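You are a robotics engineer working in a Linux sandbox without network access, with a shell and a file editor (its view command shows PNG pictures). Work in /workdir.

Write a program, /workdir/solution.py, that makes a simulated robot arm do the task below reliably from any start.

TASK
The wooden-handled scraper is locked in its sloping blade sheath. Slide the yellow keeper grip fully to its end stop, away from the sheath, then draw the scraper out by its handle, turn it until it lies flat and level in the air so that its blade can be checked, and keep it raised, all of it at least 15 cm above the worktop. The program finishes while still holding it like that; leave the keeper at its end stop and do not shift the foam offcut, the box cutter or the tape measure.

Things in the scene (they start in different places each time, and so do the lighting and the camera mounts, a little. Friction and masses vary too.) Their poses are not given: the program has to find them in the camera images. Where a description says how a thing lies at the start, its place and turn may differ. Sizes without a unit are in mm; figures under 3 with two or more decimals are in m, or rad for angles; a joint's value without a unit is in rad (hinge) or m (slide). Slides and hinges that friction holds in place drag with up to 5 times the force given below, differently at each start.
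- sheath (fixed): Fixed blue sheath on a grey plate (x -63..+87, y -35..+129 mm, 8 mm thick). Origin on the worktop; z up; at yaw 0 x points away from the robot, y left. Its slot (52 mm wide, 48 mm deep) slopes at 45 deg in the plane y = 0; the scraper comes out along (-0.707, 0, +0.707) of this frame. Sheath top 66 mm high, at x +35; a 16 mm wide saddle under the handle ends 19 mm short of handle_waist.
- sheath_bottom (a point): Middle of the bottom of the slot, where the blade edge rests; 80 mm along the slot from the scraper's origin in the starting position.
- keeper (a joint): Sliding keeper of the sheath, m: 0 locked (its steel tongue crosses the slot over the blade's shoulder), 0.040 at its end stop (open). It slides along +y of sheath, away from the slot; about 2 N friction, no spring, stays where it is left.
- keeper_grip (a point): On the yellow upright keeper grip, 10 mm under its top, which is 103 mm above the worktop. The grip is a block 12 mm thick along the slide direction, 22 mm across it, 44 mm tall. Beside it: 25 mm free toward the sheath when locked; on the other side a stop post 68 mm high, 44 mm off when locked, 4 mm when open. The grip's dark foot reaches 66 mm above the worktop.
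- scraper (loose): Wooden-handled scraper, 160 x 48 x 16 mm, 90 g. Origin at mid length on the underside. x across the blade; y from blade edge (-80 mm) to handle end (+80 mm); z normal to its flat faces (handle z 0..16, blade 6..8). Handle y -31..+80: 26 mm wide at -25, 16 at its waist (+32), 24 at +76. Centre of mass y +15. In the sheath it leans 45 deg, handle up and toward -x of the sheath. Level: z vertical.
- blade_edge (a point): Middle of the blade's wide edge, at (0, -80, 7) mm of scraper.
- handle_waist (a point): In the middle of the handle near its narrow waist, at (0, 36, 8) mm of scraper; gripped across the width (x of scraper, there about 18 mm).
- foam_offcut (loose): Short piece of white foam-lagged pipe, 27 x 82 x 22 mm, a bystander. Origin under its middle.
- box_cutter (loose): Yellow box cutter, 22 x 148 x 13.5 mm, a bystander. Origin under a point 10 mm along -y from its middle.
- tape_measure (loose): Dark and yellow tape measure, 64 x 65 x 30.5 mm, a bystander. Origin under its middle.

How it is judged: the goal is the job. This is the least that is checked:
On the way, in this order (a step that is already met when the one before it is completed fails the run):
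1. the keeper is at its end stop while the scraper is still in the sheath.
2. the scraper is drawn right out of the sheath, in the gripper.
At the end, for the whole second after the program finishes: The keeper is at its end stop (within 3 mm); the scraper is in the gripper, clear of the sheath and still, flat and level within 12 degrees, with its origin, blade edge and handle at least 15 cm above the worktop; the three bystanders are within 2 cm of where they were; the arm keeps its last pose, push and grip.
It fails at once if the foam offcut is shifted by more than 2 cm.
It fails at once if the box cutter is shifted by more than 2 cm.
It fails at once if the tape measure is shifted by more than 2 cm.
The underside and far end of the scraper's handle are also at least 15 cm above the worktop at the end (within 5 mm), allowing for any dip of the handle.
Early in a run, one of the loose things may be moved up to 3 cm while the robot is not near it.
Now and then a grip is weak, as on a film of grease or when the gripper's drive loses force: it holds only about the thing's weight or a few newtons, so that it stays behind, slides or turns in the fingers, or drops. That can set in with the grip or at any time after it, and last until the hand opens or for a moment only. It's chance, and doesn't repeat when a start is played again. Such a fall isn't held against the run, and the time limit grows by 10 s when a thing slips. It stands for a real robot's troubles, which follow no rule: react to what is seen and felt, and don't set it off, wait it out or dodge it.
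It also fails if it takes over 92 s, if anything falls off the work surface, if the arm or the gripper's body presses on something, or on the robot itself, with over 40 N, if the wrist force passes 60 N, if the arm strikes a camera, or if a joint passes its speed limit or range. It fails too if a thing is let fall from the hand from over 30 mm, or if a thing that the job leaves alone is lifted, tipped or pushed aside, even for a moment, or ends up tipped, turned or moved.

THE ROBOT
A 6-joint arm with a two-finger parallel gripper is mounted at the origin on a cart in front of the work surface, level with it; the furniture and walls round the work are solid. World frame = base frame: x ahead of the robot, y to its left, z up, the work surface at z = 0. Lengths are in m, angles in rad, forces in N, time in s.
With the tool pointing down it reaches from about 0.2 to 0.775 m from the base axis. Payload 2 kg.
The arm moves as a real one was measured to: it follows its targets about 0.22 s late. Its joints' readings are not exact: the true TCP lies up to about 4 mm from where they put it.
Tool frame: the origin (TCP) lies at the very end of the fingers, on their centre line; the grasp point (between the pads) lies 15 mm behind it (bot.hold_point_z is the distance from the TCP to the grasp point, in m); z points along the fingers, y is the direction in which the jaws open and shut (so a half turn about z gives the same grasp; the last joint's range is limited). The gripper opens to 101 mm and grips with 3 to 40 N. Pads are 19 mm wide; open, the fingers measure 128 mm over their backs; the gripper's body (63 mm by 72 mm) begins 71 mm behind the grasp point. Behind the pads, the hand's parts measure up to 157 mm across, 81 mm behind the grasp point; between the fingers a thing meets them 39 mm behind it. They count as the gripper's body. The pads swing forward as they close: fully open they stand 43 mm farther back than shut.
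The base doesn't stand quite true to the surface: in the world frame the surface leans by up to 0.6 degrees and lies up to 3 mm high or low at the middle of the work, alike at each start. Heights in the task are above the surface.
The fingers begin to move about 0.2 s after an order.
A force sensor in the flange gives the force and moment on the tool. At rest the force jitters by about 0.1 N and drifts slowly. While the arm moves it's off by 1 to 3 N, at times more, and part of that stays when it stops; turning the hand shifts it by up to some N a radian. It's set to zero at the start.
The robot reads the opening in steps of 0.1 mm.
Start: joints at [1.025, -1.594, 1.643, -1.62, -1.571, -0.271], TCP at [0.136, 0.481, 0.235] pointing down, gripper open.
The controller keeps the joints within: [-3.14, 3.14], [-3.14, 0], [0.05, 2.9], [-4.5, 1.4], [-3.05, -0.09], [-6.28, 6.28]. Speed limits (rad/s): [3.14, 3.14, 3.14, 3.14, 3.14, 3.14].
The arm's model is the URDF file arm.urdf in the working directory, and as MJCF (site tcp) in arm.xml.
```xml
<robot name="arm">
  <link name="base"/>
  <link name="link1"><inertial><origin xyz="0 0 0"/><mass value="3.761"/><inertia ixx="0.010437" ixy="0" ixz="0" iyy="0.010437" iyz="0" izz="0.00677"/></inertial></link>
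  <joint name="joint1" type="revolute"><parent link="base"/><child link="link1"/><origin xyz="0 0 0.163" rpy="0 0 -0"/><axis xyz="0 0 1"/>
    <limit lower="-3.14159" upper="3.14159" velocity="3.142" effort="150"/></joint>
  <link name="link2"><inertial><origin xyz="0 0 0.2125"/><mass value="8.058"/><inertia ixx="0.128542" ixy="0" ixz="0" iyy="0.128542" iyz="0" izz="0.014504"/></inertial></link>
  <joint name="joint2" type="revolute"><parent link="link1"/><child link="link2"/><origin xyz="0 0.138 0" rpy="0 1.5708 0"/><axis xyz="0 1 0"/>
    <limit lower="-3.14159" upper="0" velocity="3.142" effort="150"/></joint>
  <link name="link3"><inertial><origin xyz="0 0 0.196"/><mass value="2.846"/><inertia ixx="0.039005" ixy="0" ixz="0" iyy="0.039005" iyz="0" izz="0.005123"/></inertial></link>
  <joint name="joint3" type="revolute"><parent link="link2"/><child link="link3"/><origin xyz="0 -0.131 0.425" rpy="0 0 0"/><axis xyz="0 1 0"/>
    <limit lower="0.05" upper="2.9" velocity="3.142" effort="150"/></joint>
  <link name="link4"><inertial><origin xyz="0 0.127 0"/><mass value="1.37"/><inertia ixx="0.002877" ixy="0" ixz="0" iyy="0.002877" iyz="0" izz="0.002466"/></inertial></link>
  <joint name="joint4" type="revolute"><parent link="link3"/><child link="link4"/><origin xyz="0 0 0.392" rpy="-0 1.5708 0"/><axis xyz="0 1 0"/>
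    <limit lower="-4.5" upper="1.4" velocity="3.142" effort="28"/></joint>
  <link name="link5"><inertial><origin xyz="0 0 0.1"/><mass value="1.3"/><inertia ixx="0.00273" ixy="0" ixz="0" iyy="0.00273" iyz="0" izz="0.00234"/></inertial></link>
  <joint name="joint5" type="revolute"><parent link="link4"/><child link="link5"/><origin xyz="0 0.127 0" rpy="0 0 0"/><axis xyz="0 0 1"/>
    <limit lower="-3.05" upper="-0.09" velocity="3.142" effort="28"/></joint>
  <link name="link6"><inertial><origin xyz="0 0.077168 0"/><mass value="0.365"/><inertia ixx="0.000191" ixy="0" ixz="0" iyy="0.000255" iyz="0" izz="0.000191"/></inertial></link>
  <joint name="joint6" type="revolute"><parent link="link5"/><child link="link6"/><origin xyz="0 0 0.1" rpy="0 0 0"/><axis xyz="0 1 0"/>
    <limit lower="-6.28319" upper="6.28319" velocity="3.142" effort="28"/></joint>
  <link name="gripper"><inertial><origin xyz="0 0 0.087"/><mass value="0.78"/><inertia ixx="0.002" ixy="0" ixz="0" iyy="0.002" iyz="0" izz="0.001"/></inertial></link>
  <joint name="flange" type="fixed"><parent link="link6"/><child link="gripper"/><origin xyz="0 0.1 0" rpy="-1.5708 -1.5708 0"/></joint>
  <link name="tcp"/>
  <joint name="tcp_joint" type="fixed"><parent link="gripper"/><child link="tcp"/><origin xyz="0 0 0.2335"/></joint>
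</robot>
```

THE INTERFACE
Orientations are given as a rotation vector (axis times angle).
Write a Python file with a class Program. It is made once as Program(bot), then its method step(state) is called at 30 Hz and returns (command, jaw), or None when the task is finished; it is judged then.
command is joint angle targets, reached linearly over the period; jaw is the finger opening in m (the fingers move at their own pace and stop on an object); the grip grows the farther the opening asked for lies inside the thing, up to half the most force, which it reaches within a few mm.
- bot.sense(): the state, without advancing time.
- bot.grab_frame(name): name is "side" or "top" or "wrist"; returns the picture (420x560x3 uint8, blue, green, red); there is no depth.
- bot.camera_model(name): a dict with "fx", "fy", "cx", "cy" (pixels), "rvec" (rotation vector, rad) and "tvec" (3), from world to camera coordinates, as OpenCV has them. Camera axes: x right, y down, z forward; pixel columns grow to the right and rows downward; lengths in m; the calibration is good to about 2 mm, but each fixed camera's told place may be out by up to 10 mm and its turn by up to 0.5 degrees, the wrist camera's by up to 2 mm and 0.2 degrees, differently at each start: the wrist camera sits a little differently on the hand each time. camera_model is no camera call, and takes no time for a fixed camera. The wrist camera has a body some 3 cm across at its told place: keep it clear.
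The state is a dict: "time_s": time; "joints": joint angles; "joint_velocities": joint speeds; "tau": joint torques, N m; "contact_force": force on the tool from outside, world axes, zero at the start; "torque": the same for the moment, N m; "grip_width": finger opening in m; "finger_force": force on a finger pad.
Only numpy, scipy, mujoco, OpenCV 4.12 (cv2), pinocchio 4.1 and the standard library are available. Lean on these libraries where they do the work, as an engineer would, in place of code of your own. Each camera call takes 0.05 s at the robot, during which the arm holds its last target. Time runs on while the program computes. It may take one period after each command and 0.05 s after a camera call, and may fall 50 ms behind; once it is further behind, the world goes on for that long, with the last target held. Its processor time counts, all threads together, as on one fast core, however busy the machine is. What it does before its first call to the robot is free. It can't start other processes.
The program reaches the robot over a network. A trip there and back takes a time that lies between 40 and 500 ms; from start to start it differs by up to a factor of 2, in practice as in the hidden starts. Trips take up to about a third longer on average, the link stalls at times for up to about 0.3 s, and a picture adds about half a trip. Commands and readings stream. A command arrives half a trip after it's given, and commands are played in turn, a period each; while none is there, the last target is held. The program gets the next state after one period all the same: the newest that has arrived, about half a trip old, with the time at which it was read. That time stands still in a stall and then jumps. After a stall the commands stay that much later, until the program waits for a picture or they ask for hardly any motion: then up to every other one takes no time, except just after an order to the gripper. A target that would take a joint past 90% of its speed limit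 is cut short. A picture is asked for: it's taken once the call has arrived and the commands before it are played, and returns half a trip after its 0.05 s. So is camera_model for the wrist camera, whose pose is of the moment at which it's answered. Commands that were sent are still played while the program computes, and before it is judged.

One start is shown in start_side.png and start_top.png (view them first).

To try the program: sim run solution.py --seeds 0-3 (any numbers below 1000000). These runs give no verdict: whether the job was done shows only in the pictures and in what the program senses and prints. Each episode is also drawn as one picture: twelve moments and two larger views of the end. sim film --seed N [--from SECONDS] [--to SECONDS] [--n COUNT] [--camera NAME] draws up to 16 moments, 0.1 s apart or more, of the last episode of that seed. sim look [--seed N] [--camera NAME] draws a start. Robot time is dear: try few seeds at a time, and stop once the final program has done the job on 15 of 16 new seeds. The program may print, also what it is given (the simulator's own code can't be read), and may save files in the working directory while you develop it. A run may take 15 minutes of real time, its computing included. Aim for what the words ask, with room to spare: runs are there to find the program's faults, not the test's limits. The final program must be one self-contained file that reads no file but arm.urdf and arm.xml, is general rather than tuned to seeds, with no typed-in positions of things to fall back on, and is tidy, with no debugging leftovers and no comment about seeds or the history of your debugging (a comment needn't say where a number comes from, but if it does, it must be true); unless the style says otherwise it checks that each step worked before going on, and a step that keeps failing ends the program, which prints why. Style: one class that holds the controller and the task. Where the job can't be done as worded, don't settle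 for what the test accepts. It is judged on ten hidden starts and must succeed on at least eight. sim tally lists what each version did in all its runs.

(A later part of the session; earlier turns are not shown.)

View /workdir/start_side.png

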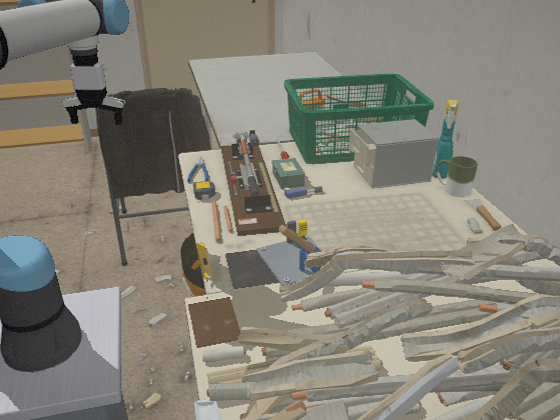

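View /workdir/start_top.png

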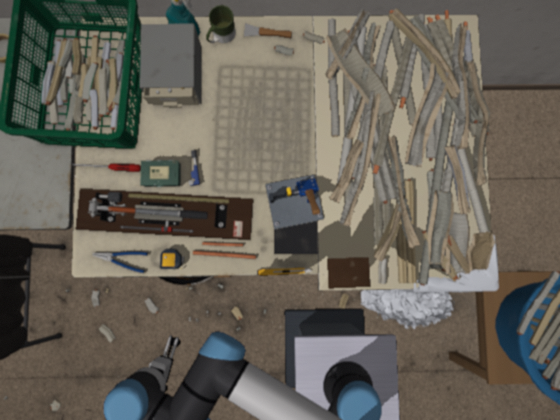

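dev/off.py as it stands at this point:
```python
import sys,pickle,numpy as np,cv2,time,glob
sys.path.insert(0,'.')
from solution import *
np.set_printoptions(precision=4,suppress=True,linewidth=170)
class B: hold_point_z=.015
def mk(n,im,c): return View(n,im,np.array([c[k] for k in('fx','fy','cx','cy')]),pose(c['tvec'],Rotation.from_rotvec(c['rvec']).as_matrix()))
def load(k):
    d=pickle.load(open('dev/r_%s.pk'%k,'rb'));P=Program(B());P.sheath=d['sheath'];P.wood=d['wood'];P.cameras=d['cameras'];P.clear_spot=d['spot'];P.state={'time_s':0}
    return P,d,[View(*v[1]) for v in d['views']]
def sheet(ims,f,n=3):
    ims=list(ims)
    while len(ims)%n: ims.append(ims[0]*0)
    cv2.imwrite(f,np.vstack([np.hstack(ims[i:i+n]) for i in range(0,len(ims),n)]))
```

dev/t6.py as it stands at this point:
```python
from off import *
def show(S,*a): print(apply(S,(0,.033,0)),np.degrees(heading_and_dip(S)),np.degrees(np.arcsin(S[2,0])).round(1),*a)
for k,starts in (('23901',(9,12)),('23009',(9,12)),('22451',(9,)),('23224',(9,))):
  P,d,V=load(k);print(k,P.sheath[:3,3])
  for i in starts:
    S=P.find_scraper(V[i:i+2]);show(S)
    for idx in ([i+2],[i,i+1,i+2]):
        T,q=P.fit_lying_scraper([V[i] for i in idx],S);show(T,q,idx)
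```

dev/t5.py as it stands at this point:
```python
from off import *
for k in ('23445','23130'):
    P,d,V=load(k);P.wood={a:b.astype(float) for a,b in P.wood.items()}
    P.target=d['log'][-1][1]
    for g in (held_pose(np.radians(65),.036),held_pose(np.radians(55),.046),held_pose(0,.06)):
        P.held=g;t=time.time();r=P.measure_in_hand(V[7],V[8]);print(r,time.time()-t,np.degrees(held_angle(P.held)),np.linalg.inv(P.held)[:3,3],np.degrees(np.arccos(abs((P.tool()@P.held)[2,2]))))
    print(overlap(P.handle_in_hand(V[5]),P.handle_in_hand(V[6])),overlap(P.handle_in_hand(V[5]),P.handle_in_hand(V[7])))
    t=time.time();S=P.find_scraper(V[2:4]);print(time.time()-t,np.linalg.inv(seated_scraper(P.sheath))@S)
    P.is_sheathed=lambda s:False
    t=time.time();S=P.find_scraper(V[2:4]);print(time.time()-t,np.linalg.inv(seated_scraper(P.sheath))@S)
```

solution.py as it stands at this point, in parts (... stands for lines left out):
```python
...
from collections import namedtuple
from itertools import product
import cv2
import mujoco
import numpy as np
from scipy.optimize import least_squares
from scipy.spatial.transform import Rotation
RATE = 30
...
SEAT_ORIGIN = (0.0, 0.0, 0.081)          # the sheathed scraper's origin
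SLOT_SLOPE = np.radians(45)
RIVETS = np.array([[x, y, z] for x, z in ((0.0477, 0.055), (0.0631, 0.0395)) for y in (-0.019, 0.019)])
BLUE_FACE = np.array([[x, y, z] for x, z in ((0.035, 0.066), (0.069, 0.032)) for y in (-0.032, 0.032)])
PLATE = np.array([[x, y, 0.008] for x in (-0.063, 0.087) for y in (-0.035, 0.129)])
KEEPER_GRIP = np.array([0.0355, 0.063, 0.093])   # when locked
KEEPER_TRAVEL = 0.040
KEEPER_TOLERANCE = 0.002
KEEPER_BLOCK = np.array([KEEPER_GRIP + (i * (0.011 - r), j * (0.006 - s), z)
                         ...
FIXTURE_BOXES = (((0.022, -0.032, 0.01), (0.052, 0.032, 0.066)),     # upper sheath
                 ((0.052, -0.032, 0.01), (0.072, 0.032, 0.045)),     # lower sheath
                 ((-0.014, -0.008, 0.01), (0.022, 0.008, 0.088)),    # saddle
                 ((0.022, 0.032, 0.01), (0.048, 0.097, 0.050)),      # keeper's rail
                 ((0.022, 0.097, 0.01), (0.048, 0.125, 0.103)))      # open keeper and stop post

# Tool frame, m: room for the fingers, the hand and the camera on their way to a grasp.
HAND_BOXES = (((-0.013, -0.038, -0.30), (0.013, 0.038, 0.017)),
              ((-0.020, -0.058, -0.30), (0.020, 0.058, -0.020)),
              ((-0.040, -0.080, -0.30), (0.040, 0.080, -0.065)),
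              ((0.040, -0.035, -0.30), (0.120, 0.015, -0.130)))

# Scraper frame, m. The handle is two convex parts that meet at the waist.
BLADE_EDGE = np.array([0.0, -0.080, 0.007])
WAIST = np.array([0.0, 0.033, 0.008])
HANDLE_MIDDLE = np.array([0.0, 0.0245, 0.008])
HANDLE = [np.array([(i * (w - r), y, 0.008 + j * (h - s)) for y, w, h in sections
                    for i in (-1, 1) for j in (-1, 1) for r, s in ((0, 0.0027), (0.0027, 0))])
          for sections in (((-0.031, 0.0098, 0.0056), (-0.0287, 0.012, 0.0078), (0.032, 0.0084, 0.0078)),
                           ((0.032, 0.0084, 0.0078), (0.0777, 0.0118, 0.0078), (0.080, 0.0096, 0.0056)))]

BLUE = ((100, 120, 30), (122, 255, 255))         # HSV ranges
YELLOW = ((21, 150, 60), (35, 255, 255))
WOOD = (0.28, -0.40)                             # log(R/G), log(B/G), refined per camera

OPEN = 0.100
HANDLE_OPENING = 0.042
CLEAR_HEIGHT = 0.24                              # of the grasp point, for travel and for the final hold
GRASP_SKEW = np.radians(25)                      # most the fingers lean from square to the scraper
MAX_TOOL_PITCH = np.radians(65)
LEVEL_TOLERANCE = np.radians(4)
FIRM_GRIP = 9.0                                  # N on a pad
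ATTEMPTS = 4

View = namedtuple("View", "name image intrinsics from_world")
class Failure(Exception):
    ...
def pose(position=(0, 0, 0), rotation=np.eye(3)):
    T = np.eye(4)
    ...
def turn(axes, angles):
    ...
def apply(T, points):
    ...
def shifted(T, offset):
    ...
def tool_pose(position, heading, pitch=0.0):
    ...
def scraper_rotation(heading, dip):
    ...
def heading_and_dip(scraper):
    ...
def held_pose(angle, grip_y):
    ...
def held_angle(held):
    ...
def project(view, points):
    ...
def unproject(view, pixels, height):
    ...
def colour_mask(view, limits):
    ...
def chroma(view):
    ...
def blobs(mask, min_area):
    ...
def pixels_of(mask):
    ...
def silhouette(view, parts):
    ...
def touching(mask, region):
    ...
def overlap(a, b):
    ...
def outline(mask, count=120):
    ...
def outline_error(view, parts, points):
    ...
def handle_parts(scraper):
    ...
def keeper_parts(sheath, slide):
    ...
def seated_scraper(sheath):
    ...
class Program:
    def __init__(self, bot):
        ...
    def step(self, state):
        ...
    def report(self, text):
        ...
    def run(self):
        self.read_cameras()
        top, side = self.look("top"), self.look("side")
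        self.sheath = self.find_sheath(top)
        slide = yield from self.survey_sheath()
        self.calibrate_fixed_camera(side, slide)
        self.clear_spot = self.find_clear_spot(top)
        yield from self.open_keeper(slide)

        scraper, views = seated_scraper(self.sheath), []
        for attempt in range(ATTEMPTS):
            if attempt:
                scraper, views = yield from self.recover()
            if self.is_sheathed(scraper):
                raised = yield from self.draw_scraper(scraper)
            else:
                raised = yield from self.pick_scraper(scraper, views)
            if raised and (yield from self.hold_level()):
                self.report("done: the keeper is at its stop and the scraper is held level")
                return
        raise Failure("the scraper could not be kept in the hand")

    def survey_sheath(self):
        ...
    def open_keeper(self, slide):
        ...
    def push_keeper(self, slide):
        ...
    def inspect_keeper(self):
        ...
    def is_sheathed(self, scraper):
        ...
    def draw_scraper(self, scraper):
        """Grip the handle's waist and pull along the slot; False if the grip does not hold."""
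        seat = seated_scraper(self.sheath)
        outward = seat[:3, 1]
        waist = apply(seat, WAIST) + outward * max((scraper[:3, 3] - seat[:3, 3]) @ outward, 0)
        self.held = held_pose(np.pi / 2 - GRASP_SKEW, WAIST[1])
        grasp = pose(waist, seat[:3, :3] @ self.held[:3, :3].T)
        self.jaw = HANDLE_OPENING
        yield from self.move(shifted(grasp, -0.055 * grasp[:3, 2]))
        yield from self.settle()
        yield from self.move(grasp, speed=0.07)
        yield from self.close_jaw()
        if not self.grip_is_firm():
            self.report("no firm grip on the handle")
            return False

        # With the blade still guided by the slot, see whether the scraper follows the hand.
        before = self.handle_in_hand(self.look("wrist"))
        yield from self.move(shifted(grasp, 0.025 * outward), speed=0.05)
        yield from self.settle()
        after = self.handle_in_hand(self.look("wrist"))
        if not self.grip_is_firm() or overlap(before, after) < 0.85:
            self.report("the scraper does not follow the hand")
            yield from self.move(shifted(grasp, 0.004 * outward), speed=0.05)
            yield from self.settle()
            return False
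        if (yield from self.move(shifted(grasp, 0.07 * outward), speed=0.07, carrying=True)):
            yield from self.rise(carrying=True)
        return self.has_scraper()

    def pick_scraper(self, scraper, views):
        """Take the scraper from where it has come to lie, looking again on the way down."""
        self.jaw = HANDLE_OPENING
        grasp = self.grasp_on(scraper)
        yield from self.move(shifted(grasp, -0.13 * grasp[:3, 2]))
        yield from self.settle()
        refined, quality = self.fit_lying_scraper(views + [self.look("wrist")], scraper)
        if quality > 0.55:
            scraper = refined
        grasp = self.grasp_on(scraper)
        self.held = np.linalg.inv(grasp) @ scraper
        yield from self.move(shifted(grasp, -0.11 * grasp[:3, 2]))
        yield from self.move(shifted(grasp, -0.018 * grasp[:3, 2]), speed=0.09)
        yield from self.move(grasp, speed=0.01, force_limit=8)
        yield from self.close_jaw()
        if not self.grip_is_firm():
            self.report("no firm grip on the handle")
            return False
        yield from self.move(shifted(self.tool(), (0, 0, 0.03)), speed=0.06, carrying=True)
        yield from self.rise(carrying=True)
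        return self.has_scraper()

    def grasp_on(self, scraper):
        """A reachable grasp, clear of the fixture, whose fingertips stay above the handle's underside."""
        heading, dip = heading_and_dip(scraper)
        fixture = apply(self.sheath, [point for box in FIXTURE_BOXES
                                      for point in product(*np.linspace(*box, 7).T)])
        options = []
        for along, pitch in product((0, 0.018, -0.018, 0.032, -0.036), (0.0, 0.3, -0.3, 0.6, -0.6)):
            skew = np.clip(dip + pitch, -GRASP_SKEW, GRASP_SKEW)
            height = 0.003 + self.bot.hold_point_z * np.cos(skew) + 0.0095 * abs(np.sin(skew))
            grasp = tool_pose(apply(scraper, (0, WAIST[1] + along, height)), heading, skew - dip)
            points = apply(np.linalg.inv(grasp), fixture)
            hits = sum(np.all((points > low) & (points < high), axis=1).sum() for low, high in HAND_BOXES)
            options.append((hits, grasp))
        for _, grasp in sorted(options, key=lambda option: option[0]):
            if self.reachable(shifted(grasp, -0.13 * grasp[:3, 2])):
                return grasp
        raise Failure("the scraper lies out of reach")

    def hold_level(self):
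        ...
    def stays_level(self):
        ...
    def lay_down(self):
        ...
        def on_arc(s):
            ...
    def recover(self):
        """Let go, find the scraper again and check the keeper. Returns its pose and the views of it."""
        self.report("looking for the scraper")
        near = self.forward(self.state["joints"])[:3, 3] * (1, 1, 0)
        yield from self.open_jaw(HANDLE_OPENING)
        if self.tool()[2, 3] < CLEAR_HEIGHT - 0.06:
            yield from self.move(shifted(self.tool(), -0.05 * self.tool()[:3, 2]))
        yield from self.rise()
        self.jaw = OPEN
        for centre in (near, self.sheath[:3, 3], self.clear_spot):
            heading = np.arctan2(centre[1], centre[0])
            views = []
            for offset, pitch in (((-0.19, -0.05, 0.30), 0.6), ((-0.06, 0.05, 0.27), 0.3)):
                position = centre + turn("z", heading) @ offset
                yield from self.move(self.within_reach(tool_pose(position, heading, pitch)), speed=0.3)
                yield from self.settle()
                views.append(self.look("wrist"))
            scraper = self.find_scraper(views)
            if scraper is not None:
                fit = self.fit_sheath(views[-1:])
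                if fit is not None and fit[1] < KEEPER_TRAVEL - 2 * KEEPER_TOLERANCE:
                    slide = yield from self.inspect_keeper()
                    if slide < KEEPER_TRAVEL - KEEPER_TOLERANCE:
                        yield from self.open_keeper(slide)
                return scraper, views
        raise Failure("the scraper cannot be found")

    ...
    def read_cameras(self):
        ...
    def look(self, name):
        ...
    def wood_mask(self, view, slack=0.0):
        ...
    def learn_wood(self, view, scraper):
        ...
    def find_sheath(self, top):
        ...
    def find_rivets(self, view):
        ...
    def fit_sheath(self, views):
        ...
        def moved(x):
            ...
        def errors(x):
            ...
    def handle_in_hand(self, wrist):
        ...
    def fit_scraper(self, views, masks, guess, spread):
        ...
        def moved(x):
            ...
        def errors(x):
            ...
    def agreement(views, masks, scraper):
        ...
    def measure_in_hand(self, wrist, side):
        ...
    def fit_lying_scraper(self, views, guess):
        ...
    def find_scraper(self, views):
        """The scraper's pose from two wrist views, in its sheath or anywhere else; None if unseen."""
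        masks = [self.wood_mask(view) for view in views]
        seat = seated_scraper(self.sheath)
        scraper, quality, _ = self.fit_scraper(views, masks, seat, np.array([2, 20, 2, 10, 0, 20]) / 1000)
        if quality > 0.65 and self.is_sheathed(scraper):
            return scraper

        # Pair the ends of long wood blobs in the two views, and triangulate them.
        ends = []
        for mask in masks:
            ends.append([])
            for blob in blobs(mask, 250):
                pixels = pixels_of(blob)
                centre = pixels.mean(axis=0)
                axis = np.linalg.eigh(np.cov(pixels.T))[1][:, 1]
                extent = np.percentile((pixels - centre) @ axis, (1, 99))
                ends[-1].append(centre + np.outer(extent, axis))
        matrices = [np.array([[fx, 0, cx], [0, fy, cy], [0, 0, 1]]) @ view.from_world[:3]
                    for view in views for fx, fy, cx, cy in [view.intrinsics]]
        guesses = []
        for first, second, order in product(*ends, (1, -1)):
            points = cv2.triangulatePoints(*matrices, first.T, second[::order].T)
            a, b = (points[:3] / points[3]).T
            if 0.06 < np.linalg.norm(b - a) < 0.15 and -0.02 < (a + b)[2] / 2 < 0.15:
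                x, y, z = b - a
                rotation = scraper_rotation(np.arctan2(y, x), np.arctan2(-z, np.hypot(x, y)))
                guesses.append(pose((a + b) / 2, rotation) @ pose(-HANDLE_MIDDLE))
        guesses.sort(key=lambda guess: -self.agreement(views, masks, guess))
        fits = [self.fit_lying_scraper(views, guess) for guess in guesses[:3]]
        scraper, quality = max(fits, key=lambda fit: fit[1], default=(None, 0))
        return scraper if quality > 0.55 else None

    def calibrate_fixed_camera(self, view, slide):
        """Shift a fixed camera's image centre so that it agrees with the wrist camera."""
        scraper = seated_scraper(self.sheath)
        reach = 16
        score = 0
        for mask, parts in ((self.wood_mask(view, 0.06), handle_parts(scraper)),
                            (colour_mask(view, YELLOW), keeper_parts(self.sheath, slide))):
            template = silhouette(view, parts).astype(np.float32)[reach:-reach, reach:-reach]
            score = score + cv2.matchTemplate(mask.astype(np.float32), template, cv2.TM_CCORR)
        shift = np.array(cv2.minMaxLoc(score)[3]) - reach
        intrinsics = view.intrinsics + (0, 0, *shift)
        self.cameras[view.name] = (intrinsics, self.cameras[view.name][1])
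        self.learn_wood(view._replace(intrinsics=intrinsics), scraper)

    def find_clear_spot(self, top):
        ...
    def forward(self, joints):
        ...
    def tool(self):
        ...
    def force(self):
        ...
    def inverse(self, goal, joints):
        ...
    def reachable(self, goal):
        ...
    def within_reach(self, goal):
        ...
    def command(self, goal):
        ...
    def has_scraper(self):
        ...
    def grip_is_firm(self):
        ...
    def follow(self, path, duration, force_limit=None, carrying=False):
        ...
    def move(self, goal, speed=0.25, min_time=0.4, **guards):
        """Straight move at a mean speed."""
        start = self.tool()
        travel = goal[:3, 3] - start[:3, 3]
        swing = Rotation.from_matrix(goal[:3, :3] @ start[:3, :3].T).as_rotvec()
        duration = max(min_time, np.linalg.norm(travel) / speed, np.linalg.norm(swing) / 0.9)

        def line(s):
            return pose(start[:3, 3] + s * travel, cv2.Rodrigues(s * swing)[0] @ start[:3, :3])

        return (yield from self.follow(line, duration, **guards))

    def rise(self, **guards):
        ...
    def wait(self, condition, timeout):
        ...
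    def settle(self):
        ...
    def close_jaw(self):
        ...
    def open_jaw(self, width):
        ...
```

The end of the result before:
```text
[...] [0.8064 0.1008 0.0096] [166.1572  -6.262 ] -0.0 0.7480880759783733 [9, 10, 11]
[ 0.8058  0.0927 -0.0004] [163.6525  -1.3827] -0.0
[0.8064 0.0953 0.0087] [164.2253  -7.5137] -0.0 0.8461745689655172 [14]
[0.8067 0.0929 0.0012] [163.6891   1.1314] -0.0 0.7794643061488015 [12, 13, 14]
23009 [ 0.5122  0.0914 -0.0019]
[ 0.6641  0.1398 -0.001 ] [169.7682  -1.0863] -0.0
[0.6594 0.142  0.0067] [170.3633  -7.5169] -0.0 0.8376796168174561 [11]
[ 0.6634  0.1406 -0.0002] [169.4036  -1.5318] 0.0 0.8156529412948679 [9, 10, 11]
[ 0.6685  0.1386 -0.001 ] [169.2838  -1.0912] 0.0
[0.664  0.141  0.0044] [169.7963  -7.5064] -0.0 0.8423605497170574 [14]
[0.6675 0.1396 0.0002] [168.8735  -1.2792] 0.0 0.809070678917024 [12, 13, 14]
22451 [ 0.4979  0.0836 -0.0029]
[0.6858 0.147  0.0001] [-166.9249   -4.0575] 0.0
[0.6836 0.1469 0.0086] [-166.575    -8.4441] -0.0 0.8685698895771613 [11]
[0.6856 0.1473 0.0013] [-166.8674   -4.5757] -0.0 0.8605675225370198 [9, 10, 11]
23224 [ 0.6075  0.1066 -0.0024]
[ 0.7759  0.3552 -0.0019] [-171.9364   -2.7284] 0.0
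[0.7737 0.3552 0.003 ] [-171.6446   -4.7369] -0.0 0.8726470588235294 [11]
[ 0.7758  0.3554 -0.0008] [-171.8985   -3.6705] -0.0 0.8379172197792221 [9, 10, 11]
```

```bash
cd /workdir; cat > dev/t7.py <<'E'
from off import *
data=[]
for k,starts in (('23901',(9,)),('23009',(9,)),('22451',(9,)),('23224',(9,))):
  P,d,V=load(k)
  for i in starts:
    S=P.find_scraper(V[i:i+2]);h,dp=heading_and_dip(S);c=apply(S,WAIST);c[2]=P.sheath[2,3]+.009
    S=pose(c,scraper_rotation(h,0))@pose(-WAIST)
    for v in V[i+1:i+3]: data.append((v,S,outline(touching(P.wood_mask(v),silhouette(v,handle_parts(S))),80)))
  S=seated_scraper(P.sheath)
  for v in V[2:4]+V[5:6]: data.append((v,S,outline(touching(P.wood_mask(v),silhouette(v,handle_parts(S))),80)))
def H(x):
    y1,w0,w1,w2,c,r,h,y0,y2,r0=x[:10];y1=.032
    return [np.array([(i*(w-a),y,.008+j*(hh-b)) for y,w,hh in s for i in(-1,1) for j in(-1,1) for a,b in((0,c),(c,0))]) for s in (((y0,w0-r,h-r),(y0+r0,w0,h),(y1,w1,h)),((y1,w1,h),(y2-r,w2,h),(y2,w2-r,h-r)))]
x0=np.r_[.032,.0125,.008,.012,.0025,.002,.008,-.031,.08,.003,np.zeros(4*len(data))]
def e(x):
    out=[x[10:]*700,(x[:10]-x0[:10])*300]
    for i,(v,S,pts) in enumerate(data):
        u=x[10+4*i:14+4*i];T=S@pose((u[0],u[1],0),turn('z',u[2]*10))
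        out.append(outline_error(v,[apply(T,p) for p in H(x)],pts)+1.2+u[3]*400)
    return np.concatenate(out)
r=least_squares(e,x0,loss='soft_l1',x_scale=.001,max_nfev=30);print(r.x[:10]*1e3,(r.x[10:].reshape(-1,4)*1e3).round(1).T,np.median(abs(r.fun)))
E
python dev/t7.py
```

```text
[ 32.      11.9855   8.1398  11.2299   2.7265   1.478    7.7216 -31.5545  77.65     2.6384] [[ 0.2 -3.3 -0.3 -0.2 -0.3  0.  -1.5 -0.5 -0.1 -0.5  0.3 -0.7 -0.4 -0.2 -0.3 -0.  -0.5 -1.4 -0.7 -0.2]
 [ 1.1  3.7 -1.   0.1  1.6  0.9 -1.7 -1.3 -0.2 -0.2  1.   1.7 -0.8  1.1  0.9  0.7  2.8 -1.6 -0.3 -0. ]
 [ 0.2  0.4 -0.1 -0.7  0.7  0.1  0.4 -0.   0.   0.9  0.3 -0.   0.   0.3  0.6  0.   0.1 -0.6 -0.5  0.6]
 [-0.3 -0.7  0.8  0.8 -0.4 -0.  -0.2  1.2  1.4  0.8 -0.8 -1.3  0.1 -0.3 -1.  -0.  -0.4  2.3  2.   0.6]] 0.2835484113866883
```

```bash
cd /workdir; python - <<'E'
s=open('solution.py').read()
def rep(a,b,c=1):
    global s
    assert a in s,a
    s=s.replace(a,b)
def between(a,b,new):
    global s
    i=s.index(a);j=s.index(b,i);s=s[:i]+new+s[j:]
between("          for sections in (((-0.031","\nBLUE = (","""          for sections in (((-0.0315, 0.0105, 0.0062), (-0.029, 0.012, 0.0077), (0.032, 0.0081, 0.0077)),
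                           ((0.032, 0.0081, 0.0077), (0.0762, 0.0112, 0.0077), (0.0777, 0.0097, 0.0062)))]
""")
rep("The handle is two convex parts that meet at the waist.","The handle, as the cameras see it, is two convex parts that meet at the waist.")
rep("HANDLE_MIDDLE = np.array([0.0, 0.0245, 0.008])","HANDLE_MIDDLE = np.array([0.0, 0.023, 0.008])")
rep("CLEAR_HEIGHT = 0.24 ","CLEAR_HEIGHT = 0.225")
rep("> 0.82) |","> 0.80) |")
between("        yield from self.move(grasp, speed=0.07)\n        yield from self.close_jaw()\n        if not self.grip_is_firm():","    def grasp_on",'''        yield from self.move(grasp, speed=0.07)
        if not (yield from self.grip_and_test(0.025 * outward)):
            return False
        if (yield from self.move(shifted(grasp, 0.07 * outward), speed=0.07, carrying=True)):
            yield from self.rise(carrying=True)
        return self.has_scraper()

    def pick_scraper(self, scraper):
        """Take the scraper from where it has come to lie; False if the grip does not hold."""
        self.jaw = HANDLE_OPENING
        grasp = self.grasp_on(scraper)
        yield from self.move(self.within_reach(shifted(grasp, -0.13 * grasp[:3, 2])))
        yield from self.settle()

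        # One close view corrects place and heading; it says too little about height.
        view = self.look("wrist")
        spread = np.array([0.005, 0.005, 0, 0, 0, 0.05])
        refined, quality, _ = self.fit_scraper([view], [self.wood_mask(view)], scraper, spread)
        if quality > 0.55:
            scraper = refined
        grasp = self.grasp_on(scraper)
        self.held = np.linalg.inv(grasp) @ scraper
        yield from self.move(self.within_reach(shifted(grasp, -0.11 * grasp[:3, 2])))
        yield from self.move(shifted(grasp, -0.015 * grasp[:3, 2]), speed=0.09)
        yield from self.move(grasp, speed=0.012, force_limit=8)
        if not (yield from self.grip_and_test(np.array([0, 0, 0.015]))):
            return False
        yield from self.rise(carrying=True)
        return self.has_scraper()

    def grip_and_test(self, trial):
        """Close on the handle and move by `trial`; if the scraper does not follow, go back and grip anew."""
        grasp = self.tool()
        for _ in range(2):
            yield from self.close_jaw()
            if self.grip_is_firm():
                before = self.handle_in_hand(self.look("wrist"))
                yield from self.move(shifted(grasp, trial), speed=0.05)
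                yield from self.settle()
                after = self.handle_in_hand(self.look("wrist"))
                if self.grip_is_firm() and overlap(before, after) > 0.8:
                    return True
            self.report(f"the grip does not hold (pad force {self.state['finger_force']:.1f} N)")
            if self.has_scraper():
                yield from self.move(shifted(grasp, 0.15 * trial), speed=0.05)
                yield from self.settle()
            yield from self.open_jaw(HANDLE_OPENING)
            yield from self.move(grasp, speed=0.05)
        return False

''')
rep("self.reachable(shifted(grasp, -0.13 * grasp[:3, 2]))","self.reachable(shifted(grasp, -0.03 * grasp[:3, 2]))")
between("        scraper, views = seated_scraper","            if raised and",'''        scraper = seated_scraper(self.sheath)
        for attempt in range(ATTEMPTS):
            if attempt:
                scraper = yield from self.recover()
            take = self.draw_scraper if self.is_sheathed(scraper) else self.pick_scraper
''')
rep("if raised and (","if (yield from take(scraper)) and (")
rep("                return scraper, views\n","                return scraper\n")
rep("Let go, find the scraper again and check the keeper. Returns its pose and the views of it.","Let go, find the scraper again and check the keeper. Returns the scraper's pose.")
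rep("np.linalg.norm(swing) / 0.9)","np.linalg.norm(swing) / 1.1)")
open('solution.py','w').write(s)
E
python dev/t6.py; python dev/t5.py | grep True; sed -n 185,420p solution.py
```

```text
23901 [ 0.598   0.1174 -0.0026]
[ 0.8084  0.0977 -0.0006] [166.0682  -1.0381] 0.0
[0.8105 0.1005 0.0022] [166.4147  -3.819 ] -0.0 0.9021520803443328 [11]
[0.8074 0.1005 0.0101] [166.1301  -5.068 ] -0.0 0.7631697141804835 [9, 10, 11]
[ 0.807   0.0923 -0.0001] [163.6779  -0.2448] -0.0
[0.809  0.0948 0.0041] [164.0064  -3.4062] -0.0 0.8915696849276185 [14]
[0.8083 0.0925 0.0016] [163.6345   2.3261] -0.0 0.8010084753812103 [12, 13, 14]
23009 [ 0.5122  0.0914 -0.0019]
[ 0.6656  0.1396 -0.0008] [169.7898  -0.451 ] -0.0
[0.662  0.1418 0.0019] [170.1453  -2.8553] -0.0 0.8835251192815043 [11]
[0.6649 0.1404 0.0003] [169.4974  -1.6321] 0.0 0.8315702007725246 [9, 10, 11]
[ 0.6697  0.1384 -0.0007] [169.2883  -0.0307] 0.0
[ 0.6665  0.1407 -0.0001] [169.5727  -3.2712] -0.0 0.8885730528709495 [14]
[0.669  0.1393 0.0003] [168.8911  -1.0162] 0.0 0.8319454529382845 [12, 13, 14]
22451 [ 0.4979  0.0836 -0.0029]
[0.687  0.1473 0.0004] [-166.8922   -2.9079] 0.0
[0.6859 0.1476 0.0045] [-166.748    -4.8088] -0.0 0.9089627959413754 [11]
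[0.6868 0.1476 0.0017] [-166.8896   -3.1824] -0.0 0.8828624504305643 [9, 10, 11]
23224 [ 0.6075  0.1066 -0.0024]
[ 0.7772  0.3554 -0.0018] [-171.9161   -1.7755] 0.0
[ 0.7774  0.3559 -0.0011] [-171.7278   -3.1737] -0.0 0.9120811558561328 [11]
[ 0.7771  0.3556 -0.0009] [-171.9123   -3.133 ] 0.0 0.858540798442372 [9, 10, 11]
True 0.05588555335998535 64.02888908486696 [0.0009 0.031  0.0053] 0.7609669972480293
True 0.04777216911315918 64.01640360585105 [0.0009 0.031  0.0053] 0.7734927879344162
True 0.05519914627075195 64.01357191467852 [0.0009 0.031  0.0053] 0.7779588094540903
True 0.057611703872680664 63.11342376123193 [-0.001   0.0315  0.0069] 1.6763944719006296
True 0.056107521057128906 63.10185182368104 [-0.001   0.0315  0.0069] 1.68852176938854
True 0.06539034843444824 63.12867745699674 [-0.001   0.0315  0.0068] 1.6847938166433365
    return [apply(scraper, part) for part in HANDLE]


def keeper_parts(sheath, slide):
    return [apply(sheath, KEEPER_BLOCK + (0, slide, 0))]


def seated_scraper(sheath):
    return sheath @ pose(SEAT_ORIGIN, scraper_rotation(0, SLOT_SLOPE))


class Program:
    def __init__(self, bot):
        self.bot = bot
        self.model = mujoco.MjModel.from_xml_path("arm.xml")
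        self.data = mujoco.MjData(self.model)
        self.state = None
        self.target = None
        self.jaw = OPEN
        self.touched_at = -np.inf
        self.cameras = {}        # name -> (intrinsics, pose in the world, or on the tool for the wrist)
        self.wood = {name: np.array(WOOD) for name in ("top", "side", "wrist")}
        self.sheath = None
        self.clear_spot = None
        self.held = None         # the scraper's pose in the tool frame
        self.task = self.run()

    def step(self, state):
        self.state = state
        if state["finger_force"] > 0.05:
            self.touched_at = state["time_s"]
        if self.target is None:
            self.target = np.array(state["joints"], float)
        try:
            next(self.task)
        except StopIteration:
            return None
        except Failure as failure:
            self.report(f"giving up: {failure}")
            return None
        return self.target.copy(), self.jaw

    def report(self, text):
        print(f"{self.state['time_s']:5.1f} s  {text}")

    # ---------------------------------------------------------------- task

    def run(self):
        self.read_cameras()
        top, side = self.look("top"), self.look("side")
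        self.sheath = self.find_sheath(top)
        slide = yield from self.survey_sheath()
        self.calibrate_fixed_camera(side, slide)
        self.clear_spot = self.find_clear_spot(top)
        yield from self.open_keeper(slide)

        scraper = seated_scraper(self.sheath)
        for attempt in range(ATTEMPTS):
            if attempt:
                scraper = yield from self.recover()
            take = self.draw_scraper if self.is_sheathed(scraper) else self.pick_scraper
            if (yield from take(scraper)) and (yield from self.hold_level()):
                self.report("done: the keeper is at its stop and the scraper is held level")
                return
        raise Failure("the scraper could not be kept in the hand")

    def survey_sheath(self):
        """Refine the sheath's pose from two wrist views; returns the keeper's slide."""
        views = []
        for position, pitch in (((-0.075, 0.035, 0.215), 0.45), ((-0.02, 0.035, 0.20), 0.0)) * 2:
            yield from self.move(self.sheath @ tool_pose(position, 0, pitch), speed=0.35)
            yield from self.settle()
            view = self.look("wrist")
            fit = self.fit_sheath(views + [view])
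            if fit is not None:
                views.append(view)
                self.sheath, slide = fit
            if len(views) == 2:
                self.learn_wood(view, seated_scraper(self.sheath))
                return slide
        raise Failure("the wrist camera does not recognise the sheath")

    def open_keeper(self, slide):
        for _ in range(ATTEMPTS):
            yield from self.push_keeper(slide)
            slide = yield from self.inspect_keeper()
            if slide > KEEPER_TRAVEL - KEEPER_TOLERANCE:
                return
        raise Failure("the keeper does not reach its end stop")

    def push_keeper(self, slide):
        """Pinch the grip and slide it, creeping the last few mm until the end stop is felt."""
        along = self.sheath[:3, 1]
        grip = self.sheath @ tool_pose(KEEPER_GRIP + (0, slide, 0), 0)
        self.jaw = 0.032
        yield from self.move(shifted(grip, (0, 0, 0.045)))
        yield from self.settle()
        yield from self.move(grip, speed=0.07)
        yield from self.close_jaw()
        rest = self.force()
        yield from self.move(shifted(grip, along * max(KEEPER_TRAVEL - slide - 0.0025, 0)), speed=0.035)
        for _ in range(4 * RATE):
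            if (rest - self.force()) @ along > 15:
                break
            self.command(shifted(self.tool(), along * 0.002 / RATE))
            yield
        yield from self.move(shifted(self.tool(), -along * 0.0015), min_time=0.1)
        yield from self.open_jaw(0.032)
        yield from self.move(shifted(self.tool(), (0, 0, 0.06)))

    def inspect_keeper(self):
        self.jaw = 0.06
        for position in ((0.0, 0.07, 0.19), (-0.03, 0.04, 0.22)):
            yield from self.move(self.sheath @ tool_pose(position, 0))
            yield from self.settle()
            fit = self.fit_sheath([self.look("wrist")])
            if fit is not None:
                self.report(f"keeper at {1000 * fit[1]:.1f} mm")
                return fit[1]
        raise Failure("the keeper is not in view")

    def is_sheathed(self, scraper):
        edge = apply(np.linalg.inv(seated_scraper(self.sheath)) @ scraper, BLADE_EDGE) - BLADE_EDGE
        return abs(edge[0]) < 0.012 and abs(edge[2]) < 0.012 and edge[1] < 0.045

    def draw_scraper(self, scraper):
        """Grip the handle's waist and pull along the slot; False if the grip does not hold."""
        seat = seated_scraper(self.sheath)
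        outward = seat[:3, 1]
        waist = apply(seat, WAIST) + outward * max((scraper[:3, 3] - seat[:3, 3]) @ outward, 0)
        self.held = held_pose(np.pi / 2 - GRASP_SKEW, WAIST[1])
        grasp = pose(waist, seat[:3, :3] @ self.held[:3, :3].T)
        self.jaw = HANDLE_OPENING
        yield from self.move(shifted(grasp, -0.055 * grasp[:3, 2]))
        yield from self.settle()
        yield from self.move(grasp, speed=0.07)
        if not (yield from self.grip_and_test(0.025 * outward)):
            return False
        if (yield from self.move(shifted(grasp, 0.07 * outward), speed=0.07, carrying=True)):
            yield from self.rise(carrying=True)
        return self.has_scraper()

    def pick_scraper(self, scraper):
        """Take the scraper from where it has come to lie; False if the grip does not hold."""
        self.jaw = HANDLE_OPENING
        grasp = self.grasp_on(scraper)
        yield from self.move(self.within_reach(shifted(grasp, -0.13 * grasp[:3, 2])))
        yield from self.settle()

        # One close view corrects place and heading; it says too little about height.
        view = self.look("wrist")
        spread = np.array([0.005, 0.005, 0, 0, 0, 0.05])
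        refined, quality, _ = self.fit_scraper([view], [self.wood_mask(view)], scraper, spread)
        if quality > 0.55:
            scraper = refined
        grasp = self.grasp_on(scraper)
        self.held = np.linalg.inv(grasp) @ scraper
        yield from self.move(self.within_reach(shifted(grasp, -0.11 * grasp[:3, 2])))
        yield from self.move(shifted(grasp, -0.015 * grasp[:3, 2]), speed=0.09)
        yield from self.move(grasp, speed=0.012, force_limit=8)
        if not (yield from self.grip_and_test(np.array([0, 0, 0.015]))):
            return False
        yield from self.rise(carrying=True)
        return self.has_scraper()

    def grip_and_test(self, trial):
        """Close on the handle and move by `trial`; if the scraper does not follow, go back and grip anew."""
        grasp = self.tool()
        for _ in range(2):
            yield from self.close_jaw()
            if self.grip_is_firm():
                before = self.handle_in_hand(self.look("wrist"))
                yield from self.move(shifted(grasp, trial), speed=0.05)
                yield from self.settle()
                after = self.handle_in_hand(self.look("wrist"))
                if self.grip_is_firm() and overlap(before, after) > 0.8:
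                    return True
            self.report(f"the grip does not hold (pad force {self.state['finger_force']:.1f} N)")
            if self.has_scraper():
                yield from self.move(shifted(grasp, 0.15 * trial), speed=0.05)
                yield from self.settle()
            yield from self.open_jaw(HANDLE_OPENING)
            yield from self.move(grasp, speed=0.05)
        return False

    def grasp_on(self, scraper):
        """A reachable grasp, clear of the fixture, whose fingertips stay above the handle's underside."""
        heading, dip = heading_and_dip(scraper)
        fixture = apply(self.sheath, [point for box in FIXTURE_BOXES
                                      for point in product(*np.linspace(*box, 7).T)])
        options = []
        for along, pitch in product((0, 0.018, -0.018, 0.032, -0.036), (0.0, 0.3, -0.3, 0.6, -0.6)):
            skew = np.clip(dip + pitch, -GRASP_SKEW, GRASP_SKEW)
            height = 0.003 + self.bot.hold_point_z * np.cos(skew) + 0.0095 * abs(np.sin(skew))
            grasp = tool_pose(apply(scraper, (0, WAIST[1] + along, height)), heading, skew - dip)
            points = apply(np.linalg.inv(grasp), fixture)
            hits = sum(np.all((points > low) & (points < high), axis=1).sum() for low, high in HAND_BOXES)
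            options.append((hits, grasp))
        for _, grasp in sorted(options, key=lambda option: option[0]):
            if self.reachable(shifted(grasp, -0.03 * grasp[:3, 2])):
                return grasp
        raise Failure("the scraper lies out of reach")

    def hold_level(self):
        """Level the scraper over the clear spot; if it will not stay so, lay it down and return False."""
        position = (*self.clear_spot[:2] - (WAIST[1], 0), CLEAR_HEIGHT)
        for _ in range(3):
            pitch = np.pi / 2 - held_angle(self.held)
            if abs(pitch) > MAX_TOOL_PITCH:
                break
            yield from self.move(self.within_reach(tool_pose(position, 0, pitch)), speed=0.2, carrying=True)
            yield from self.settle()
            if not self.has_scraper():
                return False
            if (yield from self.stays_level()):
                return True
            if not self.grip_is_firm():
                break
        yield from self.lay_down()
        return False

    def stays_level(self):
        """True if two looks in a row show the scraper level and unmoved in the hand."""
        edges = []
        for _ in range(2):
            seen = self.measure_in_hand(self.look("wrist"), self.look("side"))
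            yield from self.settle()
            if not (seen and self.has_scraper()):
                self.report("the scraper is not seen in the hand")
                return False
            tilt = np.arccos(abs((self.tool() @ self.held)[2, 2]))
            self.report(f"tilt {np.degrees(tilt):.1f} deg, pad force {self.state['finger_force']:.1f} N")
            if tilt > LEVEL_TOLERANCE:
                return False
            edges.append(apply(self.held, BLADE_EDGE))
        return np.linalg.norm(edges[1] - edges[0]) < 0.003 and self.state["finger_force"] > FIRM_GRIP / 2
```

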